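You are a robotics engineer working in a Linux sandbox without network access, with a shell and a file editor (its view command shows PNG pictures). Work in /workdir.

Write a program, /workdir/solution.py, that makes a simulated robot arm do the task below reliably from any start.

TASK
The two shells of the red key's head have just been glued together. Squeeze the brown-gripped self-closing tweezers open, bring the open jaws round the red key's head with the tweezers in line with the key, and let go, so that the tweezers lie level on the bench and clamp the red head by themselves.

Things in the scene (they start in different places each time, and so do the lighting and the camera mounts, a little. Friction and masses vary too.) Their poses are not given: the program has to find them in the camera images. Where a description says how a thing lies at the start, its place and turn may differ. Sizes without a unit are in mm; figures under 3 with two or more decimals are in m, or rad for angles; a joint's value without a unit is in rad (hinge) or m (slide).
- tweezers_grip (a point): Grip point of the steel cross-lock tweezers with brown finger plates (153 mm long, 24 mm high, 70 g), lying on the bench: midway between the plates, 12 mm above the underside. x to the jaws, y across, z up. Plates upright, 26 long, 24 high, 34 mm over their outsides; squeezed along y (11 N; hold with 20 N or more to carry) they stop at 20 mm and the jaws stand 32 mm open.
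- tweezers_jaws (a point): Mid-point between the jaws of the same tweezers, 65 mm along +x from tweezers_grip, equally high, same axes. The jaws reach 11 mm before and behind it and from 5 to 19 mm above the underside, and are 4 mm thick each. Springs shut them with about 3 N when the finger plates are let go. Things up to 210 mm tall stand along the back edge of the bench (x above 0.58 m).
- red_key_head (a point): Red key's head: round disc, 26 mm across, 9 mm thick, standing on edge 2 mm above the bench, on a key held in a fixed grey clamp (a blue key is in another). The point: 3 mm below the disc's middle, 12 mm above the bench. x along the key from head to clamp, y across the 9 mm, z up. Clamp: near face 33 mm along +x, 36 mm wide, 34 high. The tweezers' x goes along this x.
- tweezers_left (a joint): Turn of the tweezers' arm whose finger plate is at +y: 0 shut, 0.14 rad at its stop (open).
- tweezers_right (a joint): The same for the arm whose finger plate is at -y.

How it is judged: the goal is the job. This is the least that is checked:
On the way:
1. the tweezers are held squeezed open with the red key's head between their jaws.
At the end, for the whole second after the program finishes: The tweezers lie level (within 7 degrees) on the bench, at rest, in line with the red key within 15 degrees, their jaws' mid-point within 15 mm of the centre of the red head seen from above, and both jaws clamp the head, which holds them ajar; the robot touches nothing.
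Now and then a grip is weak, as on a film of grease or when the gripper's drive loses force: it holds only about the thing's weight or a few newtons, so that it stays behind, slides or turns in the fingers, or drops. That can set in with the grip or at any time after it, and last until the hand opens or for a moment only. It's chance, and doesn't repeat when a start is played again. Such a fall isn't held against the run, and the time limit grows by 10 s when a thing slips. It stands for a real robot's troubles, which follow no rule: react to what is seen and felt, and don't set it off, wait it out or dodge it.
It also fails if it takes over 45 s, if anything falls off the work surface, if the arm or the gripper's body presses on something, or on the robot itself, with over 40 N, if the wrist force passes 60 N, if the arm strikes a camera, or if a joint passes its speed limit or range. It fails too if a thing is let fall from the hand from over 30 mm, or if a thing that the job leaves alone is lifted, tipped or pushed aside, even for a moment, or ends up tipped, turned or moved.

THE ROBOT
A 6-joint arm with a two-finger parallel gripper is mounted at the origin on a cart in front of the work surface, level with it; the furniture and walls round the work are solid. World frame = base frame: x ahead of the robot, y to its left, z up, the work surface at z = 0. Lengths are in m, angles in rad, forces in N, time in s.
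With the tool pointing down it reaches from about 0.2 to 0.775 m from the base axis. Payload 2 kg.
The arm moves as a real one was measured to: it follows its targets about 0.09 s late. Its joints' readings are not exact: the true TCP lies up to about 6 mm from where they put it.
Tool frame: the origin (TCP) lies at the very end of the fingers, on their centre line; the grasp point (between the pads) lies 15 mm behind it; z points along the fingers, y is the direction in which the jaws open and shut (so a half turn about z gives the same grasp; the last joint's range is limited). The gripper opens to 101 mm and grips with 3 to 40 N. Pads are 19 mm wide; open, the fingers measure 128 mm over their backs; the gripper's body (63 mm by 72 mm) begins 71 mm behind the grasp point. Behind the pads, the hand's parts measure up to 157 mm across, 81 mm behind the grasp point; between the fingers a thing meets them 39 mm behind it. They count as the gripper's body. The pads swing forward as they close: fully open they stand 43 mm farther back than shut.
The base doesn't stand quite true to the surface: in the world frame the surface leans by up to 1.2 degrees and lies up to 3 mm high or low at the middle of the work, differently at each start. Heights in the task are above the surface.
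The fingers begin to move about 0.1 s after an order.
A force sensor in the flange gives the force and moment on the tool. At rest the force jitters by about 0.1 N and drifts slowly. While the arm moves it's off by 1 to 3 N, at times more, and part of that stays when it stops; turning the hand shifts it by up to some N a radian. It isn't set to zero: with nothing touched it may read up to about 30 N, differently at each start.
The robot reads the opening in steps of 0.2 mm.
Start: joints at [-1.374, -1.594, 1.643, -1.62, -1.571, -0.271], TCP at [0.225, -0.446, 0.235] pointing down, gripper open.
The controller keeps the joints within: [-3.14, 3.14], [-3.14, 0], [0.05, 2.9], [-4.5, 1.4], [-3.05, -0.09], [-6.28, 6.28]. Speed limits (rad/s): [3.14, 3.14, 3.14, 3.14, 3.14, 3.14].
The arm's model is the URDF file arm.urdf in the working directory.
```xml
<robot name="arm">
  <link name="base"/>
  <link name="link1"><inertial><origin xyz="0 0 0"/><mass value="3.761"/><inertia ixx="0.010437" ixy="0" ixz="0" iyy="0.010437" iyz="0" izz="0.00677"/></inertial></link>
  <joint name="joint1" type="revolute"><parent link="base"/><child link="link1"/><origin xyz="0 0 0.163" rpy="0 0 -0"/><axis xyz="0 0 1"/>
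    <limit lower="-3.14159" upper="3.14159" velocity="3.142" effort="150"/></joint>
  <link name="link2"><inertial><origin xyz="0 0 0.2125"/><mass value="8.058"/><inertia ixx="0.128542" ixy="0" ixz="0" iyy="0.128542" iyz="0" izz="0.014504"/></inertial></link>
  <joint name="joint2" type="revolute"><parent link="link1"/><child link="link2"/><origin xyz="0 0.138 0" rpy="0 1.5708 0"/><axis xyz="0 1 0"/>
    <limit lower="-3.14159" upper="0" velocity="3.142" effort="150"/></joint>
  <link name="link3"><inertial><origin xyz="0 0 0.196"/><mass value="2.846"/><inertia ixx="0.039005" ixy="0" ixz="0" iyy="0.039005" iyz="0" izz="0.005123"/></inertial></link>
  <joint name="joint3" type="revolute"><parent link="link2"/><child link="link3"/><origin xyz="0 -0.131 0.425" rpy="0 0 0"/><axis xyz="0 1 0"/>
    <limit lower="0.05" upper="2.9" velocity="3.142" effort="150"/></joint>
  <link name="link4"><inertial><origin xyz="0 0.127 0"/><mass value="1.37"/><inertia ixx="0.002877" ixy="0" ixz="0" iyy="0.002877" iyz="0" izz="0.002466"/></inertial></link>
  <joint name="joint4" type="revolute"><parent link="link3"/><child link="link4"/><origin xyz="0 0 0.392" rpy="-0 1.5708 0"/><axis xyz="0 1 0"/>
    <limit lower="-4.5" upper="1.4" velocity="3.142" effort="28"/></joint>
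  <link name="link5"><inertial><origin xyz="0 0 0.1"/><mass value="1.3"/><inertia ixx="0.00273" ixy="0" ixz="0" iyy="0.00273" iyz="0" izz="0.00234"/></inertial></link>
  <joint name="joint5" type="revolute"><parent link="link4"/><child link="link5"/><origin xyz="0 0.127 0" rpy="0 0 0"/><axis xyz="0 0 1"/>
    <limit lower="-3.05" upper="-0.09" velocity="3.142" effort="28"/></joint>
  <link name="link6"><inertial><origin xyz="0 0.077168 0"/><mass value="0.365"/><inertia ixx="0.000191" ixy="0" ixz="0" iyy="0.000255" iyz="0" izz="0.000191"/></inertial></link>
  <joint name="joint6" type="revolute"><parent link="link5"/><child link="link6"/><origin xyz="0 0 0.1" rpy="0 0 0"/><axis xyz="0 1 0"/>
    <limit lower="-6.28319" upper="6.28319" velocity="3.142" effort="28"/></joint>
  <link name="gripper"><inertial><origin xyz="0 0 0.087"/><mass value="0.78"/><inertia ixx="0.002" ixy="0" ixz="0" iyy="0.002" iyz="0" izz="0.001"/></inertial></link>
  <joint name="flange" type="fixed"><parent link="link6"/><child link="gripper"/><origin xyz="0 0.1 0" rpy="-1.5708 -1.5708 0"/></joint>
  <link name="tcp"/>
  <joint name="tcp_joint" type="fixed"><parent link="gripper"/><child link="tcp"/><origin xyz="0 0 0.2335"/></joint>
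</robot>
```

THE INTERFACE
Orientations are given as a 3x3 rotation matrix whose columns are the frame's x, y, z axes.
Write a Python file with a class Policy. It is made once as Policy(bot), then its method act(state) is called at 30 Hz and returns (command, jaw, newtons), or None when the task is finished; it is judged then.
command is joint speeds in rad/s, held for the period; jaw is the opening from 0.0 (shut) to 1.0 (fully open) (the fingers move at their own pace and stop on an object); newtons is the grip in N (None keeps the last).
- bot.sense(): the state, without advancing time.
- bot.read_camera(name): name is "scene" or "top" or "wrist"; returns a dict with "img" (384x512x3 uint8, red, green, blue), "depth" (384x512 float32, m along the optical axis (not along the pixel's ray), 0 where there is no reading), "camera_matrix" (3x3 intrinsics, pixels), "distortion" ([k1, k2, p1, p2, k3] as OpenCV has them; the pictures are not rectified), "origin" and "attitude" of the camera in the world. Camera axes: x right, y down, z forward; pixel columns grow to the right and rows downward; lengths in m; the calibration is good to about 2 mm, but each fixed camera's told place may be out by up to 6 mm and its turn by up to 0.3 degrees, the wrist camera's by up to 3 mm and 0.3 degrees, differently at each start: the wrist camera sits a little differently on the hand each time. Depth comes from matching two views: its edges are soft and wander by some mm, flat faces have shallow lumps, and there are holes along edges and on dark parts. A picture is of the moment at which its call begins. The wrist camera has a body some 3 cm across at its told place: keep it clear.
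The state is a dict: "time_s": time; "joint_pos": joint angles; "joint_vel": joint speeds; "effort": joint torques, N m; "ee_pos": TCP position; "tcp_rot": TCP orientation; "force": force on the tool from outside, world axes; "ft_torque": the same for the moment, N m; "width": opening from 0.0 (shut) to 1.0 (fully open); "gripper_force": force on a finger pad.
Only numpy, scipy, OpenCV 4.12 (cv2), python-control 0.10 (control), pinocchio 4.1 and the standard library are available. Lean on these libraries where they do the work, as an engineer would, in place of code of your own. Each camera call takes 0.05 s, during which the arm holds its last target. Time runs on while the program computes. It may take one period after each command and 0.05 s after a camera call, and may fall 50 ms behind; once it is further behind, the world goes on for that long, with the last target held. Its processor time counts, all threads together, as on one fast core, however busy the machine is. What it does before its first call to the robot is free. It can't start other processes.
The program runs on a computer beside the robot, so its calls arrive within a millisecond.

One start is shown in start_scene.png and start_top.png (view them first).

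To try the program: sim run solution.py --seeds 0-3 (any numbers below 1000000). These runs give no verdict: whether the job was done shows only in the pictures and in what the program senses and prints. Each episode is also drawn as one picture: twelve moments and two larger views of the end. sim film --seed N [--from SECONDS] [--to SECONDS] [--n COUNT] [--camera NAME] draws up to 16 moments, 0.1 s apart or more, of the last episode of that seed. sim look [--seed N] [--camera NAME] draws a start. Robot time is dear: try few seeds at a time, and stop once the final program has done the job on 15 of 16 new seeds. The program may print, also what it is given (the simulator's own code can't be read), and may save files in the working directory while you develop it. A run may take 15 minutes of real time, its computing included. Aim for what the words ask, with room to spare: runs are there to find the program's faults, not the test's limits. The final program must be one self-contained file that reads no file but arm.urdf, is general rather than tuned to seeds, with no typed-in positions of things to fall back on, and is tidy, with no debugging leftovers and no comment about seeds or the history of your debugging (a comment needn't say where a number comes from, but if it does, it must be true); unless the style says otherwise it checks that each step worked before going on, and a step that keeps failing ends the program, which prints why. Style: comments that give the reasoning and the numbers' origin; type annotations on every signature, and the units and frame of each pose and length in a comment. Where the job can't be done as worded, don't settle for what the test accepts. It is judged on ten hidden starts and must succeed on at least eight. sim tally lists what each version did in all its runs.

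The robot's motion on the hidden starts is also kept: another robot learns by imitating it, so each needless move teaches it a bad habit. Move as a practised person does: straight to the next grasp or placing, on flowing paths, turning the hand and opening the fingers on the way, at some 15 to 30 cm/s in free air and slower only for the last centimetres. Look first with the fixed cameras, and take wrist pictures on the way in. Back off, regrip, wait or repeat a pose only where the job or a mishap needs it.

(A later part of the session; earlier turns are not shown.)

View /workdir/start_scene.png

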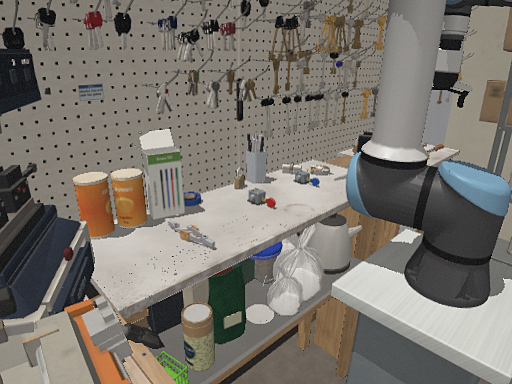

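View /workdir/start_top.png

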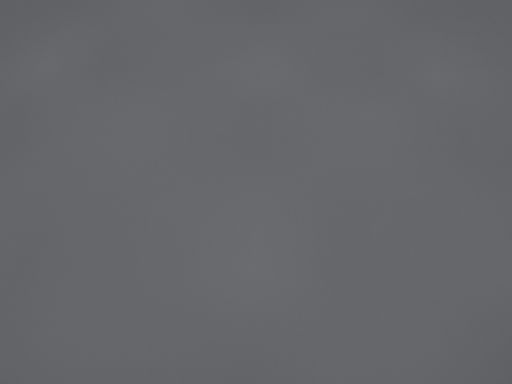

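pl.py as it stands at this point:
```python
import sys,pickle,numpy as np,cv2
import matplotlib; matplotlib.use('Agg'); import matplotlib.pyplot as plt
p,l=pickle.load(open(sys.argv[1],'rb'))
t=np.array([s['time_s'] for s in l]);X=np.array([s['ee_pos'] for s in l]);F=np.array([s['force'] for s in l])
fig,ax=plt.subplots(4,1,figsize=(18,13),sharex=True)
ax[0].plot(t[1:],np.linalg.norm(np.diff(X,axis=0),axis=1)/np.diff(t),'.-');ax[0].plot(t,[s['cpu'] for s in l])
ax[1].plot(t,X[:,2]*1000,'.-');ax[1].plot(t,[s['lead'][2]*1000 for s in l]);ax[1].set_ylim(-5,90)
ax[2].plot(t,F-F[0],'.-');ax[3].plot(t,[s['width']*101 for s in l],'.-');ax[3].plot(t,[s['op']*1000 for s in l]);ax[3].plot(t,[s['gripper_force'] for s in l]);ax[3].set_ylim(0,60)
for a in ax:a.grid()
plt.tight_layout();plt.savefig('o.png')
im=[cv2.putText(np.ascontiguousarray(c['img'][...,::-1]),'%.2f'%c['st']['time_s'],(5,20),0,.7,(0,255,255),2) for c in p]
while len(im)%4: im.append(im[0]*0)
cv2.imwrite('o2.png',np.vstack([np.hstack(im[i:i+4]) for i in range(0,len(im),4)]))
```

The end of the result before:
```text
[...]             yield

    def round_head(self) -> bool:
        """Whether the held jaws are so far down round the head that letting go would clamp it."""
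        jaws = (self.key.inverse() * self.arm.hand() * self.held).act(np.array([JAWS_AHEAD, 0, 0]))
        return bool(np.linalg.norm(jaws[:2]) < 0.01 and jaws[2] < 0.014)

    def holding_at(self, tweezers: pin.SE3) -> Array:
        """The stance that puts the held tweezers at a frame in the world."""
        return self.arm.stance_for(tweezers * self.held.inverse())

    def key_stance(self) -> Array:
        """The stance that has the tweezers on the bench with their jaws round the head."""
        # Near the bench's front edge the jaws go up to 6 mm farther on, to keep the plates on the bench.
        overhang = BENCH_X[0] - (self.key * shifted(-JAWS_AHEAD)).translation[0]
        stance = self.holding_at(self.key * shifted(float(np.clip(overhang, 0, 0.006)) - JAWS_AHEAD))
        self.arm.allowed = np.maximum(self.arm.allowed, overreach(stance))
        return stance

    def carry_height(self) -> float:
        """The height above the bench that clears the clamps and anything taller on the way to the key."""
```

```bash
cd /workdir; mk(){ (cat dev.py; echo "KIND,T0,DUR='$2',$3,$4"; cat inj.py) > $1.py; }
mk fa weak 0 99; mk fb weak 2.5 99; mk fc drop 0.62 0.6
sim run fa.py --seeds 25; sim run fb.py --seeds 14;sim run fc.py --seeds 24
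```

```text
seed 25: ran (12.18 s, 0.23 s of it while the program computed)
  peaks (forces smoothed over 0.04 s; joint_speed as a share of its limit): {'wrist_N': 13.57, 'joint_speed': 0.27}
  printed:
    0.00 survey [427.9 259.3  -5.5] 35.1 [ 379.8 -233.8   -2.1] 17.4
    3.22 tw True [435.3 266.5   2.8] 32.8 tcp [418. 226.  81.]
    8.25 key True [ 392.4 -229.8    6.4] 10.6 tcp [ 340. -206.   59.]
    Done: the jaws clamp the red head 5.4 mm from its middle and 0.8 degrees off the key's line.
    data/r1799222387597.pkl
seed 25 drawn, picture: /workdir/pics/film_29_25.png
1 run
seed 14: ran (17.31 s, 0.29 s of it while the program computed)
  peaks (forces smoothed over 0.04 s; joint_speed as a share of its limit): {'wrist_N': 12.04, 'joint_speed': 0.25}
  printed:
    0.00 survey [478.1 275.6  -0.7] 20.0 [513.3  73.    0.9] 7.7
    3.33 tw True [481.9 270.    0.6] 20.1 tcp [467. 243.  86.]
    6.07 key True [521.7  60.7   2.8] 7.9 tcp [459. 104.  54.]
    6.9 s: the grip has given way
    10.78 again [465.  120.3   1.4] 11.3
    10.94 tw True [465.3 120.2   1.4] 11.1 tcp [466. 121.  58.]
    13.47 key True [521.6  61.    2.8] 7.9 tcp [463.  93.  53.]
    Done: the jaws clamp the red head 0.1 mm from its middle and 0.4 degrees off the key's line.
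    data/r1799222411352.pkl
seed 14 drawn, picture: /workdir/pics/film_30_14.png
1 run
seed 24: ran (18.59 s, 0.31 s of it while the program computed)
  peaks (forces smoothed over 0.04 s; joint_speed as a share of its limit): {'wrist_N': 13.26, 'joint_speed': 0.26}
  printed:
    0.00 survey [469.8 257.2   2.9] -25.8 [ 499.6 -174.8   -1.5] -13.0
    3.25 tw True [478.  253.3   4.9] -25.0 tcp [458. 224.  90.]
    5.3 s: the jaws are not where the hand should hold them
    10.12 again [484.2 249.6   4.9] -22.2
    10.74 tw False [484.2 249.6   4.9] -22.2 tcp [478. 206.  65.]
    11.09 tw True [483.3 251.9   4.8] -22.9 tcp [485. 244.  67.]
    14.59 key True [ 512.5 -189.3   -1.2] -15.0 tcp [ 449. -127.   53.]
    Done: the jaws clamp the red head 1.1 mm from its middle and 0.4 degrees off the key's line.
    data/r1799222434603.pkl
seed 24 drawn, picture: /workdir/pics/film_31_24.png
1 run
```

View /workdir/pics/film_29_25.png

```bash
cd /workdir; python3 pl.py data/r1799222387597.pkl; cp o.png a.png; cp o2.png a2.png;  python3 pl.py data/r1799222434603.pkl
```

View /workdir/a.png

View /workdir/o2.png

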